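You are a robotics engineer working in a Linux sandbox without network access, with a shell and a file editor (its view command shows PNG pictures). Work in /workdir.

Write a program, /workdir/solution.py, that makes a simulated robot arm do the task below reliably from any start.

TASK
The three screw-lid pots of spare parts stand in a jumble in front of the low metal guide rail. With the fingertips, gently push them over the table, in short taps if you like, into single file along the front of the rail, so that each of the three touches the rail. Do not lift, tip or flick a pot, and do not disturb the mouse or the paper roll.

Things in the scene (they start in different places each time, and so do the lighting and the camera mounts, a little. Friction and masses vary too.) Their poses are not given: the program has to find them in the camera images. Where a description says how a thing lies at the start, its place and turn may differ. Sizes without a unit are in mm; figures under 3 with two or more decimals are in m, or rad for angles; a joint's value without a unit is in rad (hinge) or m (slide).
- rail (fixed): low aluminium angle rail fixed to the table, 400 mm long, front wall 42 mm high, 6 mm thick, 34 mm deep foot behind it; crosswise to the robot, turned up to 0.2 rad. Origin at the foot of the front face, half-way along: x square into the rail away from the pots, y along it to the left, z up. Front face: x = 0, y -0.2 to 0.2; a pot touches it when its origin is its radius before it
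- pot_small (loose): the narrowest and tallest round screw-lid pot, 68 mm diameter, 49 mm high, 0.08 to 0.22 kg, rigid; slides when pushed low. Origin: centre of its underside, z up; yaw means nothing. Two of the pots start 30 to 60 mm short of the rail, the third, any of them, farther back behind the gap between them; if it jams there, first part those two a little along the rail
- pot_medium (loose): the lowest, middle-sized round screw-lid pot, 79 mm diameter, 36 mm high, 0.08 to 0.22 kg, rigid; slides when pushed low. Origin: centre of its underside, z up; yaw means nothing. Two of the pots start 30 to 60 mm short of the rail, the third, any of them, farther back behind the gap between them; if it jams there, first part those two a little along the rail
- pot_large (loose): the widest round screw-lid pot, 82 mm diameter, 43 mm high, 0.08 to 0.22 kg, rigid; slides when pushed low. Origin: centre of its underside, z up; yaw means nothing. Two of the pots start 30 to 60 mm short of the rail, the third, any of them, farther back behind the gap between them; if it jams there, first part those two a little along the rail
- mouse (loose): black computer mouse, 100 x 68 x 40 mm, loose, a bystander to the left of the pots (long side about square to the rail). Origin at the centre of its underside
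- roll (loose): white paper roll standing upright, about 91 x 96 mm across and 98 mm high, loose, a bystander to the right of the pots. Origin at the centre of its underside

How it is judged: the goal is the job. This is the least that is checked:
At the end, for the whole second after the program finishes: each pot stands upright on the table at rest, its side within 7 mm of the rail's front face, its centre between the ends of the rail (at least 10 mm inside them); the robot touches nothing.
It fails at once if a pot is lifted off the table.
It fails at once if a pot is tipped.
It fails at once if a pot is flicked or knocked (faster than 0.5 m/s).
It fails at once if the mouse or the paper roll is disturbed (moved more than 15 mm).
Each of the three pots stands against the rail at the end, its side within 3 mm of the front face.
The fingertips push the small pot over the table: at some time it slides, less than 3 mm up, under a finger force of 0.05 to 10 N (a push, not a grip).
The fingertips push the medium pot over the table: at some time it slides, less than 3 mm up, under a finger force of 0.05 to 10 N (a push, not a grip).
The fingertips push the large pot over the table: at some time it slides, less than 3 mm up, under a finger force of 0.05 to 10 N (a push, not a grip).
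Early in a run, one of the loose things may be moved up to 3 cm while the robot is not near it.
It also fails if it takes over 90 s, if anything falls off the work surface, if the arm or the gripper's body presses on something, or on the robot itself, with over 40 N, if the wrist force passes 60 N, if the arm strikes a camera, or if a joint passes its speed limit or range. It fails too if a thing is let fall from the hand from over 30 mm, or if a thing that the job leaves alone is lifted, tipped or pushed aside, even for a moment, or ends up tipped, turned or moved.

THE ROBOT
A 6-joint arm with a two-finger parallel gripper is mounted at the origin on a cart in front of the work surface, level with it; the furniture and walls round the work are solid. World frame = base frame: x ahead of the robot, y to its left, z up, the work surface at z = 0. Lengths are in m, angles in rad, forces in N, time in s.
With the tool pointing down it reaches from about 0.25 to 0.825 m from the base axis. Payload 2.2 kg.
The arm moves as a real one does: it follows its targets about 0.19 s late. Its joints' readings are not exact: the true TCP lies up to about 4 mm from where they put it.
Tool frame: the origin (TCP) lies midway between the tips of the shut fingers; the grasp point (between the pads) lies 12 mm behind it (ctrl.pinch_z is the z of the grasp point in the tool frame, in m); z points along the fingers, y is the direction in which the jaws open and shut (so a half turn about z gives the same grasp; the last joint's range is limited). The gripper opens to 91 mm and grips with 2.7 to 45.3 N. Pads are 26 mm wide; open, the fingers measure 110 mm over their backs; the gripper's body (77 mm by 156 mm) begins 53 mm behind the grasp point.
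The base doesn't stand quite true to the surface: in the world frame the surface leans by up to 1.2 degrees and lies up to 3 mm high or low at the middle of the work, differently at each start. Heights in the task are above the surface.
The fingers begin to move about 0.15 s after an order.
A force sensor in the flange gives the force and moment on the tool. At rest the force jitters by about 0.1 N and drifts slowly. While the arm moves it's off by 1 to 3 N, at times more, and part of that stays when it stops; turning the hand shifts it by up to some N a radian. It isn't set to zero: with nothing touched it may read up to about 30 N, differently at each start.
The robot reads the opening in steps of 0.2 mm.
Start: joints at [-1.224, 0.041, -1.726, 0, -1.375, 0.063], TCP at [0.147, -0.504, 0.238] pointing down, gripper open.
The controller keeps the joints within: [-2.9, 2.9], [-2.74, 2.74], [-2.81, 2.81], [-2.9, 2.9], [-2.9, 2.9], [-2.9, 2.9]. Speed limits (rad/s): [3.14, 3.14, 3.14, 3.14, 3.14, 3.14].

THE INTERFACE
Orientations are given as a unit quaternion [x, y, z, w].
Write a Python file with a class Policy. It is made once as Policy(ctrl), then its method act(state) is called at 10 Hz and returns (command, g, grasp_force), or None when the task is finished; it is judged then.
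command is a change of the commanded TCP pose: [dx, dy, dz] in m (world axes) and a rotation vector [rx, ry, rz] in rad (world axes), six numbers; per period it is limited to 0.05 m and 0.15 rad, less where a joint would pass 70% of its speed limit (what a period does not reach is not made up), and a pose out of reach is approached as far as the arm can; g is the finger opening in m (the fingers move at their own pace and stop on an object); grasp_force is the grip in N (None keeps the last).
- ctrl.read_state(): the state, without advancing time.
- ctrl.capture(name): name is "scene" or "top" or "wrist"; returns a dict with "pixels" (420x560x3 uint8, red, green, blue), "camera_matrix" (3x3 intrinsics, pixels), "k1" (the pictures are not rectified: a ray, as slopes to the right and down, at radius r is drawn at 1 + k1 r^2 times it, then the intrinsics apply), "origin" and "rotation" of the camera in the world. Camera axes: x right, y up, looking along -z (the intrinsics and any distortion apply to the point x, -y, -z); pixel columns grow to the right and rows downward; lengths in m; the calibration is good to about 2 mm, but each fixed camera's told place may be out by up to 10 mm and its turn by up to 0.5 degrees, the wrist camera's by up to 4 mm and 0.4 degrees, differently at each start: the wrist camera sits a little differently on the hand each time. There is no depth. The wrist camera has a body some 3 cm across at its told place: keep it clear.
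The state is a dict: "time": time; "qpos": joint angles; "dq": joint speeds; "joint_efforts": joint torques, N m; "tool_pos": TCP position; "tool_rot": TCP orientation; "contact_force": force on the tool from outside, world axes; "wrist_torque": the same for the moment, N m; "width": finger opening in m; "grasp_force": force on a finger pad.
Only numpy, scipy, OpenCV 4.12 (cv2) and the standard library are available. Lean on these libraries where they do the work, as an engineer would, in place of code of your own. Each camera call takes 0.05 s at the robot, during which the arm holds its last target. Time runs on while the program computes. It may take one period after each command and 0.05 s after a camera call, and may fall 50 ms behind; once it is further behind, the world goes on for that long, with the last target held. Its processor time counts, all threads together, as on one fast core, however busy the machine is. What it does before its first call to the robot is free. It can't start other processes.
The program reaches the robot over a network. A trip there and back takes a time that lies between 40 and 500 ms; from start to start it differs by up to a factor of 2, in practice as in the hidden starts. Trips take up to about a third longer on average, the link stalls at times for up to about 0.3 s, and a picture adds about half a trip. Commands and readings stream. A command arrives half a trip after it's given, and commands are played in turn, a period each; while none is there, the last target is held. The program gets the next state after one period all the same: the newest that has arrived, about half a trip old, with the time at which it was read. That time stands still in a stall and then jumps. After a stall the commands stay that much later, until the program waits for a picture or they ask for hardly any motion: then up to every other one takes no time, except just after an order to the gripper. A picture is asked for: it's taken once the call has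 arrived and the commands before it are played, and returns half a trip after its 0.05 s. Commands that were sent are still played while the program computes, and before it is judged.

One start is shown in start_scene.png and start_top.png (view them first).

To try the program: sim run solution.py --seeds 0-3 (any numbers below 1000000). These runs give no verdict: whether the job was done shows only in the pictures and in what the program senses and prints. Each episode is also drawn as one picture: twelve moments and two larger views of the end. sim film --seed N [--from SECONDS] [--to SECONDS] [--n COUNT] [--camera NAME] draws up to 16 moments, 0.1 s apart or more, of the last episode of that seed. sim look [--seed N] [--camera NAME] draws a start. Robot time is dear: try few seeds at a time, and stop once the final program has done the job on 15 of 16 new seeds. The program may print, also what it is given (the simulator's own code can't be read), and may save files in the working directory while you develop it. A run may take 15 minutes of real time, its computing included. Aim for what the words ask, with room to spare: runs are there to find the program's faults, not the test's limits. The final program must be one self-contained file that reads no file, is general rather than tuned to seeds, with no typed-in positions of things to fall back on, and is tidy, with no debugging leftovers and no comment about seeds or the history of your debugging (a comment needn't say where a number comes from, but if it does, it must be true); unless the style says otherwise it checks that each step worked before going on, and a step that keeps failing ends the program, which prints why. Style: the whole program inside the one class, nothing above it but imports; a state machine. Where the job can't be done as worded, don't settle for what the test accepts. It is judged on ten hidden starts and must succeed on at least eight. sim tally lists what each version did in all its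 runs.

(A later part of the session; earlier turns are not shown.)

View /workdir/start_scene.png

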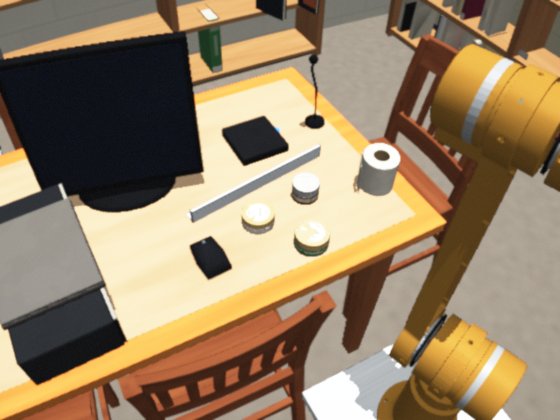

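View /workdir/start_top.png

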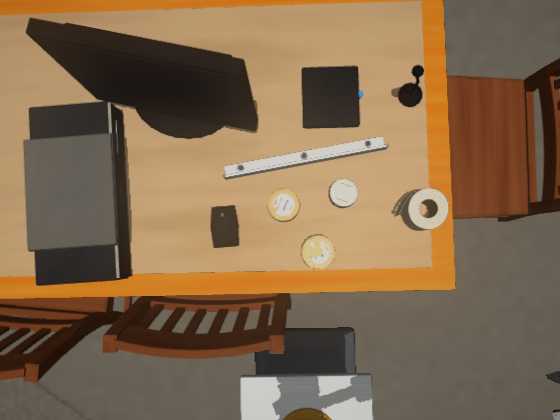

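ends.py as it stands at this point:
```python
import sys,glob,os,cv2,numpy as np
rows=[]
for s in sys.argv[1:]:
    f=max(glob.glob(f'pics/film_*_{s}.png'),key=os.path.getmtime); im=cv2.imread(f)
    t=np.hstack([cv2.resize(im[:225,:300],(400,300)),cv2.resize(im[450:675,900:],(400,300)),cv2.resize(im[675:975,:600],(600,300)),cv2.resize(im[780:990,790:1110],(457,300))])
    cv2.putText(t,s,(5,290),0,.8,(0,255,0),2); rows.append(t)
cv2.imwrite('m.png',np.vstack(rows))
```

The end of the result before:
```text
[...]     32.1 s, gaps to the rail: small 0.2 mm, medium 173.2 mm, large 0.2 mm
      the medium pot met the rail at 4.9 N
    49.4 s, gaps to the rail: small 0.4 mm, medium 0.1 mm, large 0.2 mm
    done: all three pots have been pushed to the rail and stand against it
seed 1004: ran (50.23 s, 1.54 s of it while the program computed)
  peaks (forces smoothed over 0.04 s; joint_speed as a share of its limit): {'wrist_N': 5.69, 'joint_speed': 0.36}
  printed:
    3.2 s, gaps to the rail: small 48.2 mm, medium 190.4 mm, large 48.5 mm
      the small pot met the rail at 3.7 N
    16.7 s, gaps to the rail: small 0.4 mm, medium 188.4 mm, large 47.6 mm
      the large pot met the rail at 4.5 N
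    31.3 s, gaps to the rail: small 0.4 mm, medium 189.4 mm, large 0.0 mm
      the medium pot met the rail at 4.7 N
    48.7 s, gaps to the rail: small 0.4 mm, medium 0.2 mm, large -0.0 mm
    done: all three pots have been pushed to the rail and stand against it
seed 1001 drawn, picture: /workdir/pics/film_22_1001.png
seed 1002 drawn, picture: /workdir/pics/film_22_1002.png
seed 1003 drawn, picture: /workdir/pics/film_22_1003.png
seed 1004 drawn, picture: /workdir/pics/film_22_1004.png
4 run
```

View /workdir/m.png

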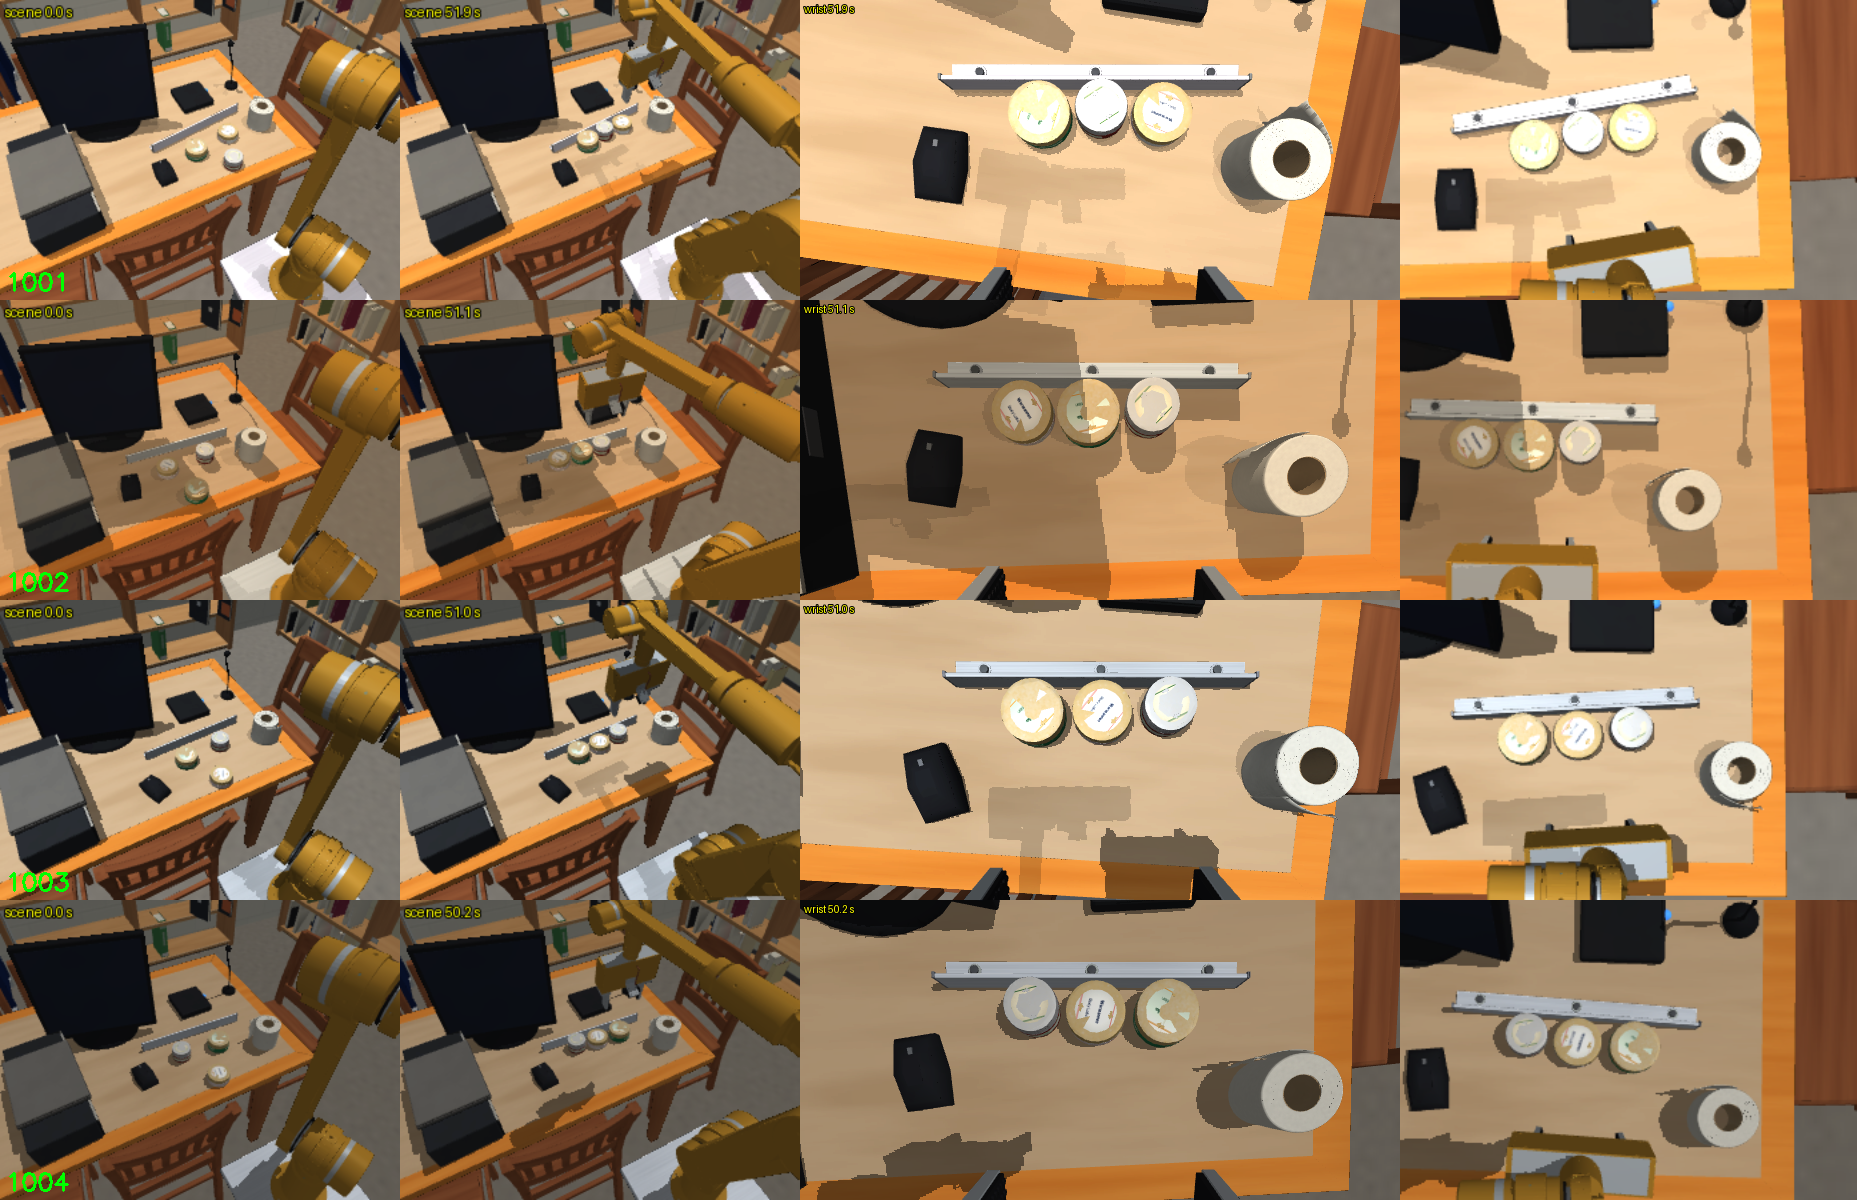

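```bash
cd /workdir; sim run solution.py --seeds 1005-1008; python3 ends.py 1005 1006 1007 1008
```

View /workdir/m.png

```text
seed 1005: ran (48.95 s, 1.35 s of it while the program computed)
  peaks (forces smoothed over 0.04 s; joint_speed as a share of its limit): {'wrist_N': 7.67, 'joint_speed': 0.37}
  printed:
    3.3 s, gaps to the rail: small 180.0 mm, medium 40.2 mm, large 36.6 mm
      the large pot met the rail at 5.5 N
    16.9 s, gaps to the rail: small 178.7 mm, medium 39.7 mm, large 0.3 mm
      the medium pot met the rail at 4.5 N
    29.8 s, gaps to the rail: small 180.3 mm, medium 0.0 mm, large 0.5 mm
      the small pot met the rail at 7.4 N
    47.4 s, gaps to the rail: small 0.7 mm, medium 0.0 mm, large 0.6 mm
    done: all three pots have been pushed to the rail and stand against it
seed 1006: ran (48.23 s, 1.36 s of it while the program computed)
  peaks (forces smoothed over 0.04 s; joint_speed as a share of its limit): {'wrist_N': 6.09, 'joint_speed': 0.34}
  printed:
    3.2 s, gaps to the rail: small 46.1 mm, medium 38.0 mm, large 185.9 mm
      the medium pot met the rail at 5.6 N
    16.0 s, gaps to the rail: small 46.2 mm, medium -0.2 mm, large 186.2 mm
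      the small pot met the rail at 4.1 N
    29.0 s, gaps to the rail: small 0.6 mm, medium 0.2 mm, large 187.5 mm
      the large pot met the rail at 5.6 N
    46.7 s, gaps to the rail: small 0.5 mm, medium 0.0 mm, large 0.2 mm
    done: all three pots have been pushed to the rail and stand against it
seed 1007: ran (50.18 s, 1.38 s of it while the program computed)
  peaks (forces smoothed over 0.04 s; joint_speed as a share of its limit): {'wrist_N': 7.07, 'joint_speed': 0.36}
  printed:
    3.5 s, gaps to the rail: small 48.4 mm, medium 169.9 mm, large 46.7 mm
      the large pot met the rail at 3.3 N
    16.9 s, gaps to the rail: small 48.2 mm, medium 169.5 mm, large 0.1 mm
      the small pot met the rail at 6.5 N
    31.3 s, gaps to the rail: small 0.4 mm, medium 170.1 mm, large 0.3 mm
      the medium pot met the rail at 5.3 N
    48.6 s, gaps to the rail: small 0.5 mm, medium -0.1 mm, large 0.3 mm
    done: all three pots have been pushed to the rail and stand against it
seed 1008: ran (50.43 s, 1.4 s of it while the program computed)
  peaks (forces smoothed over 0.04 s; joint_speed as a share of its limit): {'wrist_N': 9.0, 'joint_speed': 0.4}
  printed:
    3.6 s, gaps to the rail: small 57.0 mm, medium 35.5 mm, large 182.1 mm
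      the medium pot met the rail at 4.0 N
    17.5 s, gaps to the rail: small 55.4 mm, medium -0.1 mm, large 178.2 mm
      the small pot met the rail at 7.4 N
    31.8 s, gaps to the rail: small 0.7 mm, medium 0.1 mm, large 178.5 mm
      the large pot met the rail at 2.9 N
    48.9 s, gaps to the rail: small 0.5 mm, medium -0.0 mm, large 0.2 mm
    done: all three pots have been pushed to the rail and stand against it
seed 1005 drawn, picture: /workdir/pics/film_26_1005.png
seed 1006 drawn, picture: /workdir/pics/film_26_1006.png
seed 1007 drawn, picture: /workdir/pics/film_26_1007.png
seed 1008 drawn, picture: /workdir/pics/film_26_1008.png
4 run
```

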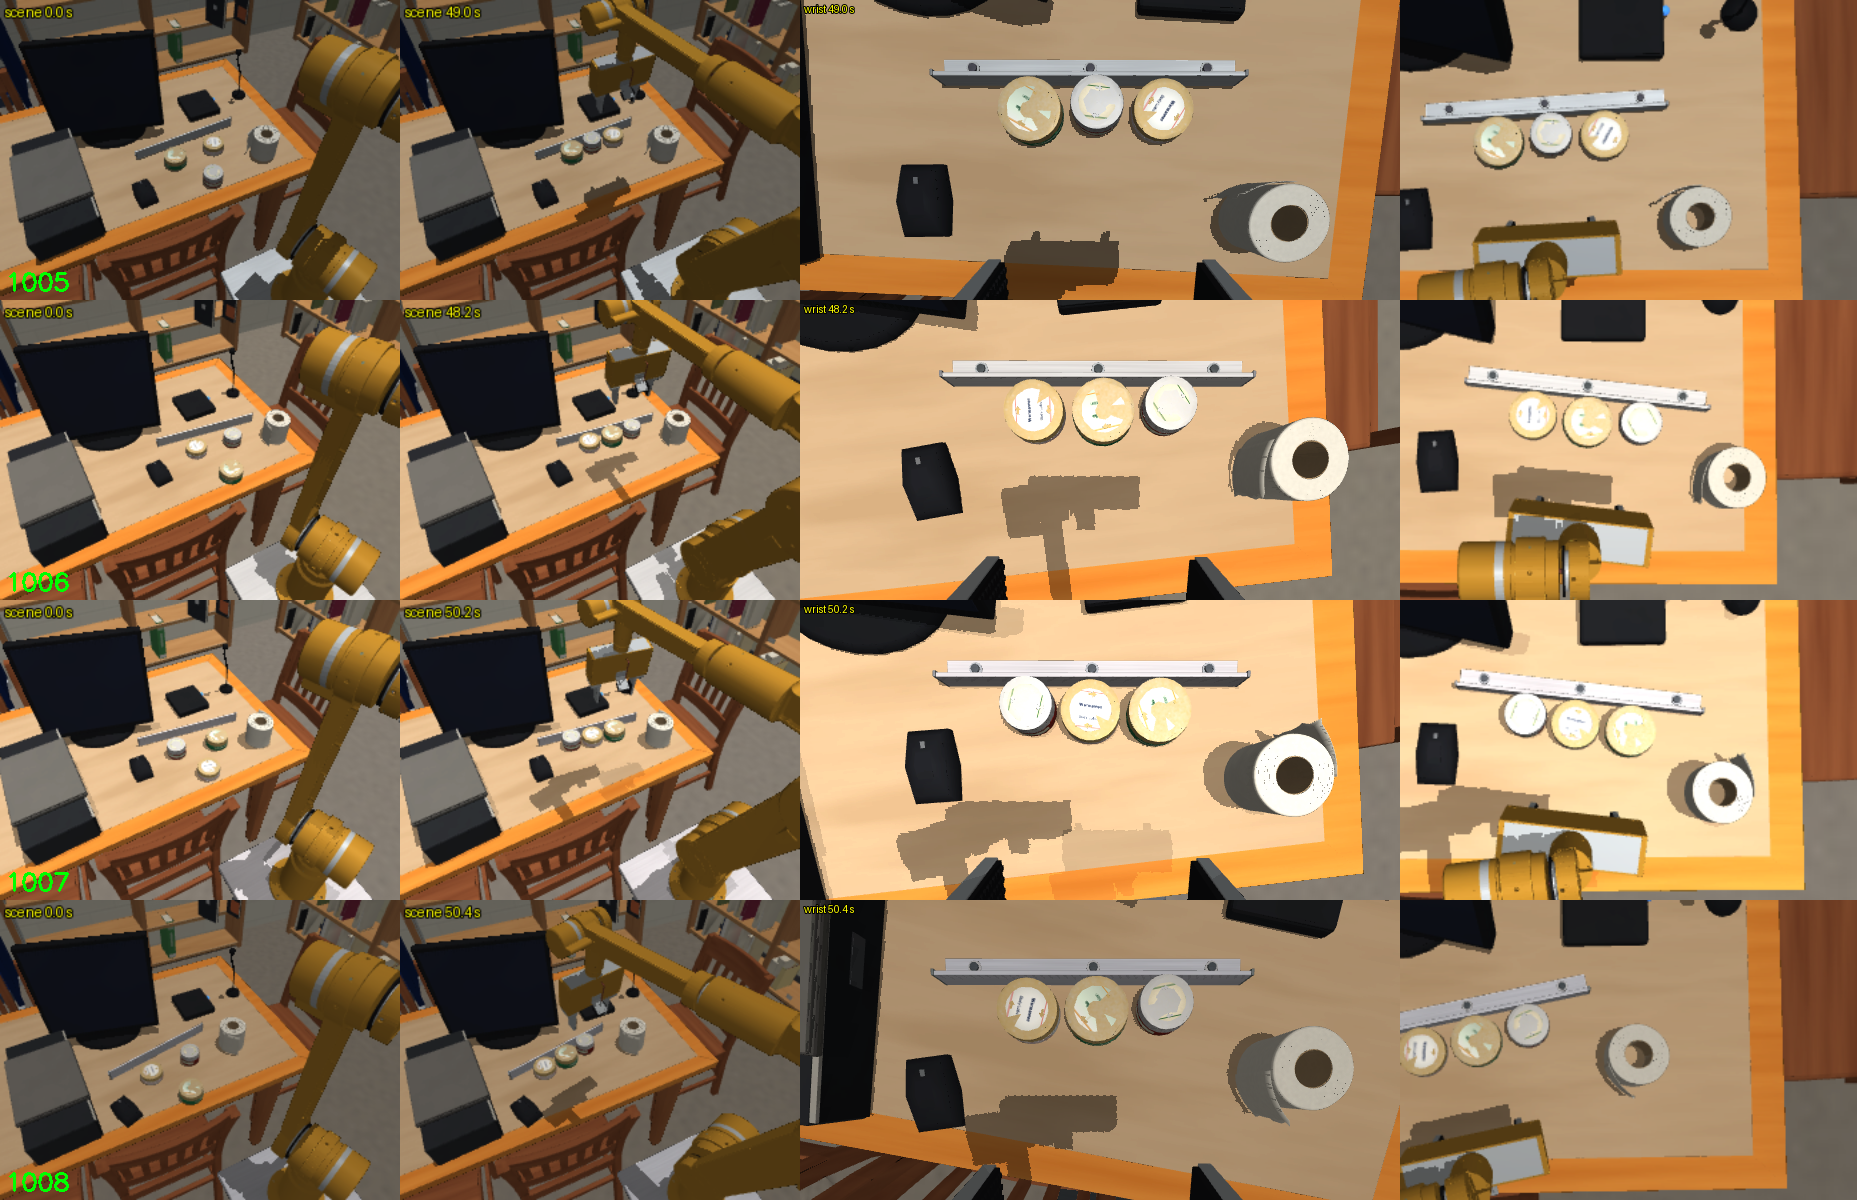

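```bash
cd /workdir; sim run solution.py --seeds 1009-1012; python3 ends.py 1009 1010 1011 1012
```

View /workdir/m.png

```text
seed 1009: ran (50.36 s, 1.33 s of it while the program computed)
  peaks (forces smoothed over 0.04 s; joint_speed as a share of its limit): {'wrist_N': 6.95, 'joint_speed': 0.41}
  printed:
    3.6 s, gaps to the rail: small 60.3 mm, medium 171.7 mm, large 36.5 mm
      the large pot met the rail at 5.1 N
    17.6 s, gaps to the rail: small 59.9 mm, medium 170.7 mm, large -0.0 mm
      the small pot met the rail at 6.3 N
    32.0 s, gaps to the rail: small 0.4 mm, medium 172.3 mm, large 0.3 mm
      the medium pot met the rail at 5.5 N
    48.8 s, gaps to the rail: small 0.4 mm, medium 0.1 mm, large 0.3 mm
    done: all three pots have been pushed to the rail and stand against it
seed 1010: ran (50.04 s, 1.36 s of it while the program computed)
  peaks (forces smoothed over 0.04 s; joint_speed as a share of its limit): {'wrist_N': 7.41, 'joint_speed': 0.33}
  printed:
    3.2 s, gaps to the rail: small 42.7 mm, medium 189.2 mm, large 52.4 mm
      the small pot met the rail at 3.8 N
    16.4 s, gaps to the rail: small 0.4 mm, medium 189.0 mm, large 52.3 mm
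      the large pot met the rail at 4.4 N
    30.5 s, gaps to the rail: small 0.3 mm, medium 189.1 mm, large 0.1 mm
      the medium pot met the rail at 7.5 N
    48.5 s, gaps to the rail: small 0.4 mm, medium -0.1 mm, large 0.2 mm
    done: all three pots have been pushed to the rail and stand against it
seed 1011: ran (50.73 s, 1.4 s of it while the program computed)
  peaks (forces smoothed over 0.04 s; joint_speed as a share of its limit): {'wrist_N': 6.24, 'joint_speed': 0.34}
  printed:
    3.3 s, gaps to the rail: small 39.7 mm, medium 178.3 mm, large 51.8 mm
      the small pot met the rail at 4.9 N
    17.6 s, gaps to the rail: small 0.3 mm, medium 178.4 mm, large 52.1 mm
      the large pot met the rail at 6.2 N
    31.9 s, gaps to the rail: small 0.3 mm, medium 177.6 mm, large -0.2 mm
      the medium pot met the rail at 5.2 N
    49.1 s, gaps to the rail: small 0.6 mm, medium 0.1 mm, large 0.0 mm
    done: all three pots have been pushed to the rail and stand against it
seed 1012: ran (50.2 s, 1.36 s of it while the program computed)
  peaks (forces smoothed over 0.04 s; joint_speed as a share of its limit): {'wrist_N': 5.49, 'joint_speed': 0.42}
  printed:
    3.5 s, gaps to the rail: small 188.6 mm, medium 34.2 mm, large 43.4 mm
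      the medium pot met the rail at 5.0 N
    16.6 s, gaps to the rail: small 187.6 mm, medium 0.0 mm, large 43.1 mm
      the large pot met the rail at 4.6 N
    30.7 s, gaps to the rail: small 188.1 mm, medium -0.0 mm, large -0.1 mm
      the small pot met the rail at 4.6 N
    48.6 s, gaps to the rail: small 0.5 mm, medium 0.1 mm, large -0.0 mm
    done: all three pots have been pushed to the rail and stand against it
seed 1009 drawn, picture: /workdir/pics/film_30_1009.png
seed 1010 drawn, picture: /workdir/pics/film_30_1010.png
seed 1011 drawn, picture: /workdir/pics/film_30_1011.png
seed 1012 drawn, picture: /workdir/pics/film_30_1012.png
4 run
```

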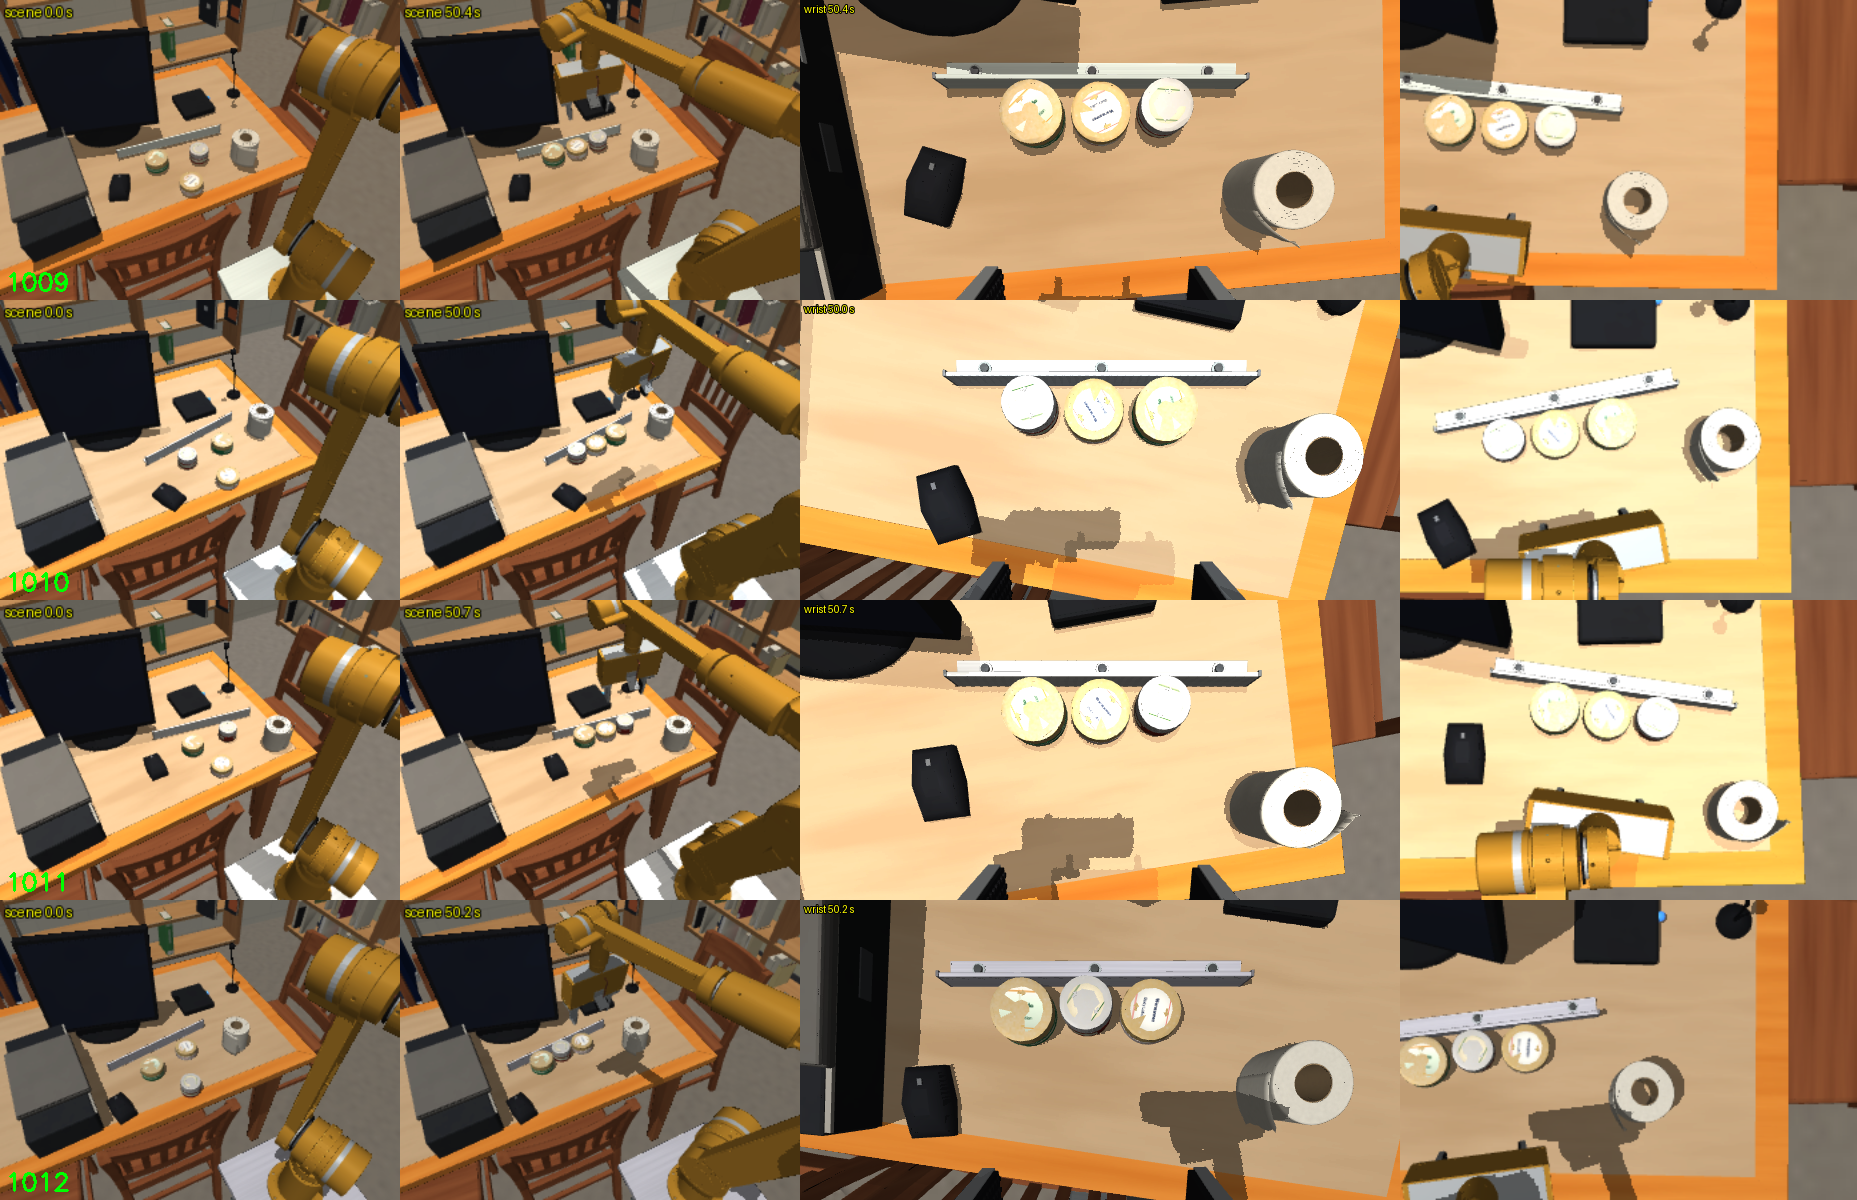

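```bash
cd /workdir; sim run solution.py --seeds 1013-1016; python3 ends.py 1013 1014 1015 1016; sim tally; md5sum solution.py; grep -n "dbg\|seed\|open(" solution.py
```

View /workdir/m.png

```text
seed 1013: ran (51.48 s, 1.66 s of it while the program computed)
  peaks (forces smoothed over 0.04 s; joint_speed as a share of its limit): {'wrist_N': 5.81, 'joint_speed': 0.37}
  printed:
    3.5 s, gaps to the rail: small 43.7 mm, medium 39.7 mm, large 163.2 mm
      the medium pot met the rail at 3.7 N
    17.4 s, gaps to the rail: small 43.9 mm, medium -0.2 mm, large 163.6 mm
      the small pot met the rail at 5.2 N
    32.0 s, gaps to the rail: small 0.2 mm, medium -0.1 mm, large 164.5 mm
      the large pot met the rail at 4.8 N
    49.9 s, gaps to the rail: small -0.0 mm, medium -0.5 mm, large -0.1 mm
    done: all three pots have been pushed to the rail and stand against it
seed 1014: ran (49.78 s, 1.32 s of it while the program computed)
  peaks (forces smoothed over 0.04 s; joint_speed as a share of its limit): {'wrist_N': 6.88, 'joint_speed': 0.38}
  printed:
    3.4 s, gaps to the rail: small 49.7 mm, medium 42.5 mm, large 179.8 mm
      the medium pot met the rail at 3.6 N
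    16.6 s, gaps to the rail: small 49.8 mm, medium -0.0 mm, large 180.1 mm
      the small pot met the rail at 6.7 N
    30.6 s, gaps to the rail: small 0.3 mm, medium -0.1 mm, large 180.5 mm
      the large pot met the rail at 5.4 N
    48.3 s, gaps to the rail: small 0.3 mm, medium -0.1 mm, large 0.0 mm
    done: all three pots have been pushed to the rail and stand against it
seed 1015: ran (49.33 s, 1.21 s of it while the program computed)
  peaks (forces smoothed over 0.04 s; joint_speed as a share of its limit): {'wrist_N': 7.81, 'joint_speed': 0.35}
  printed:
    3.4 s, gaps to the rail: small 61.5 mm, medium 49.3 mm, large 166.6 mm
      the medium pot met the rail at 3.5 N
    16.2 s, gaps to the rail: small 61.3 mm, medium 0.2 mm, large 166.5 mm
      the small pot met the rail at 4.6 N
    29.8 s, gaps to the rail: small 0.6 mm, medium -0.1 mm, large 165.2 mm
      the large pot met the rail at 6.8 N
    47.8 s, gaps to the rail: small 0.8 mm, medium 0.1 mm, large 0.4 mm
    done: all three pots have been pushed to the rail and stand against it
seed 1016: ran (51.03 s, 1.37 s of it while the program computed)
  peaks (forces smoothed over 0.04 s; joint_speed as a share of its limit): {'wrist_N': 7.05, 'joint_speed': 0.33}
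  printed:
    3.3 s, gaps to the rail: small 52.7 mm, medium 40.7 mm, large 171.7 mm
      the medium pot met the rail at 5.1 N
    17.2 s, gaps to the rail: small 52.2 mm, medium -0.0 mm, large 170.6 mm
      the small pot met the rail at 6.4 N
    31.7 s, gaps to the rail: small 0.1 mm, medium -0.1 mm, large 169.9 mm
      the large pot met the rail at 5.8 N
    49.4 s, gaps to the rail: small 0.2 mm, medium -0.2 mm, large -0.0 mm
    done: all three pots have been pushed to the rail and stand against it
seed 1013 drawn, picture: /workdir/pics/film_34_1013.png
seed 1014 drawn, picture: /workdir/pics/film_34_1014.png
seed 1015 drawn, picture: /workdir/pics/film_34_1015.png
seed 1016 drawn, picture: /workdir/pics/film_34_1016.png
4 run
version 1, probe.py: 1 runs, on seeds 4; peak wrist force 1 N, highest fall 0 mm, largest shift of a thing to be left alone 0 mm
version 2, probe2.py: 3 runs, on seeds 1-2,6; peak wrist force 1 N, highest fall 0 mm, largest shift of a thing to be left alone 0 mm
version 3, dev.py: 4 runs, on seeds 1,3-4,6; peak wrist force 7 N, highest fall 0 mm, largest shift of a thing to be left alone 0 mm
version 4, dev.py: 7 runs, on seeds 11,20,24-25; peak wrist force 7 N, highest fall 0 mm, largest shift of a thing to be left alone 0 mm
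version 5, stressA.py: 1 runs, on seeds 15; peak wrist force 7 N, highest fall 0 mm, largest shift of a thing to be left alone 0 mm
version 6, stressB.py: 2 runs, on seeds 23; peak wrist force 36 N, highest fall 0 mm, largest shift of a thing to be left alone 0 mm
version 7, solution.py as it stands: 16 runs, on seeds 1001-1016; peak wrist force 9 N, highest fall 0 mm, largest shift of a thing to be left alone 0 mm
19545be98b90a8129ef28b11ff67afdb  solution.py
```

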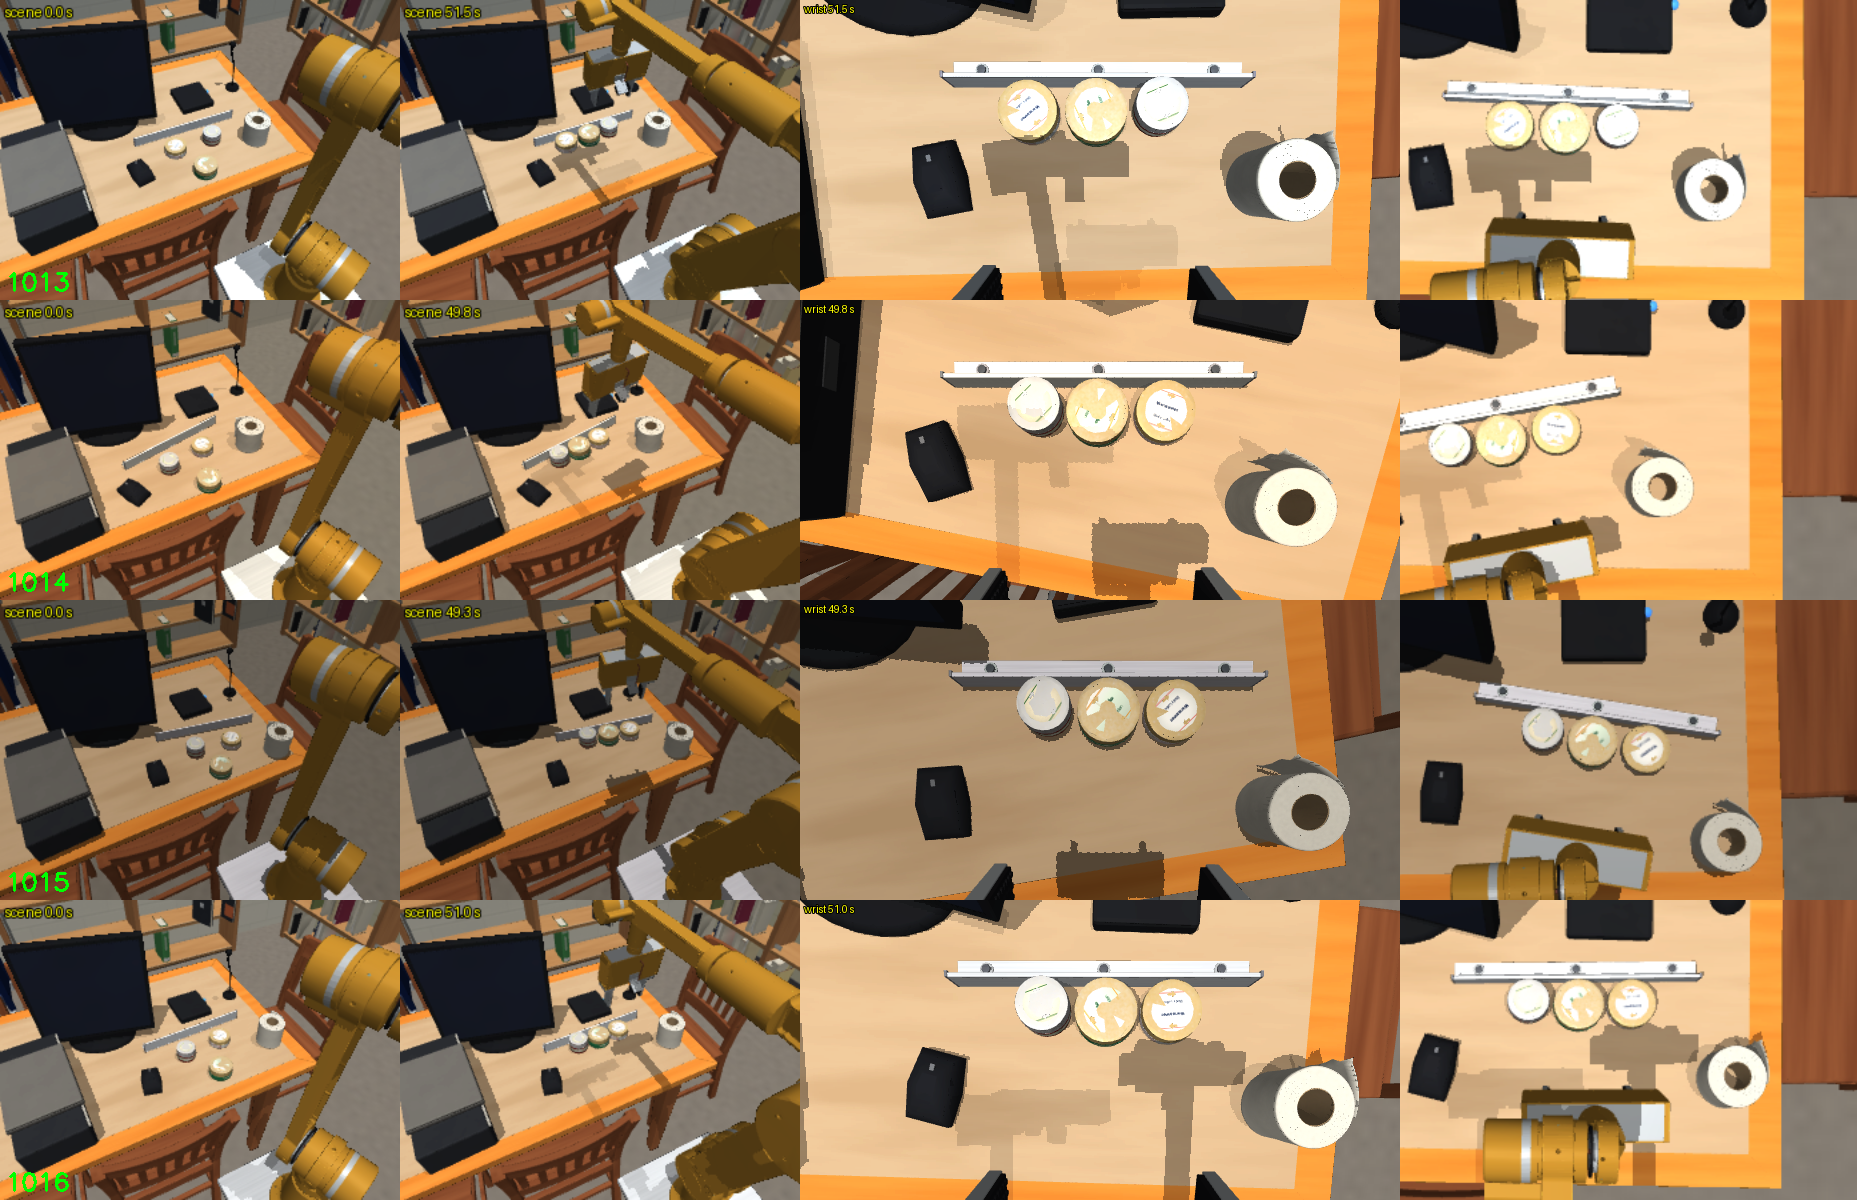

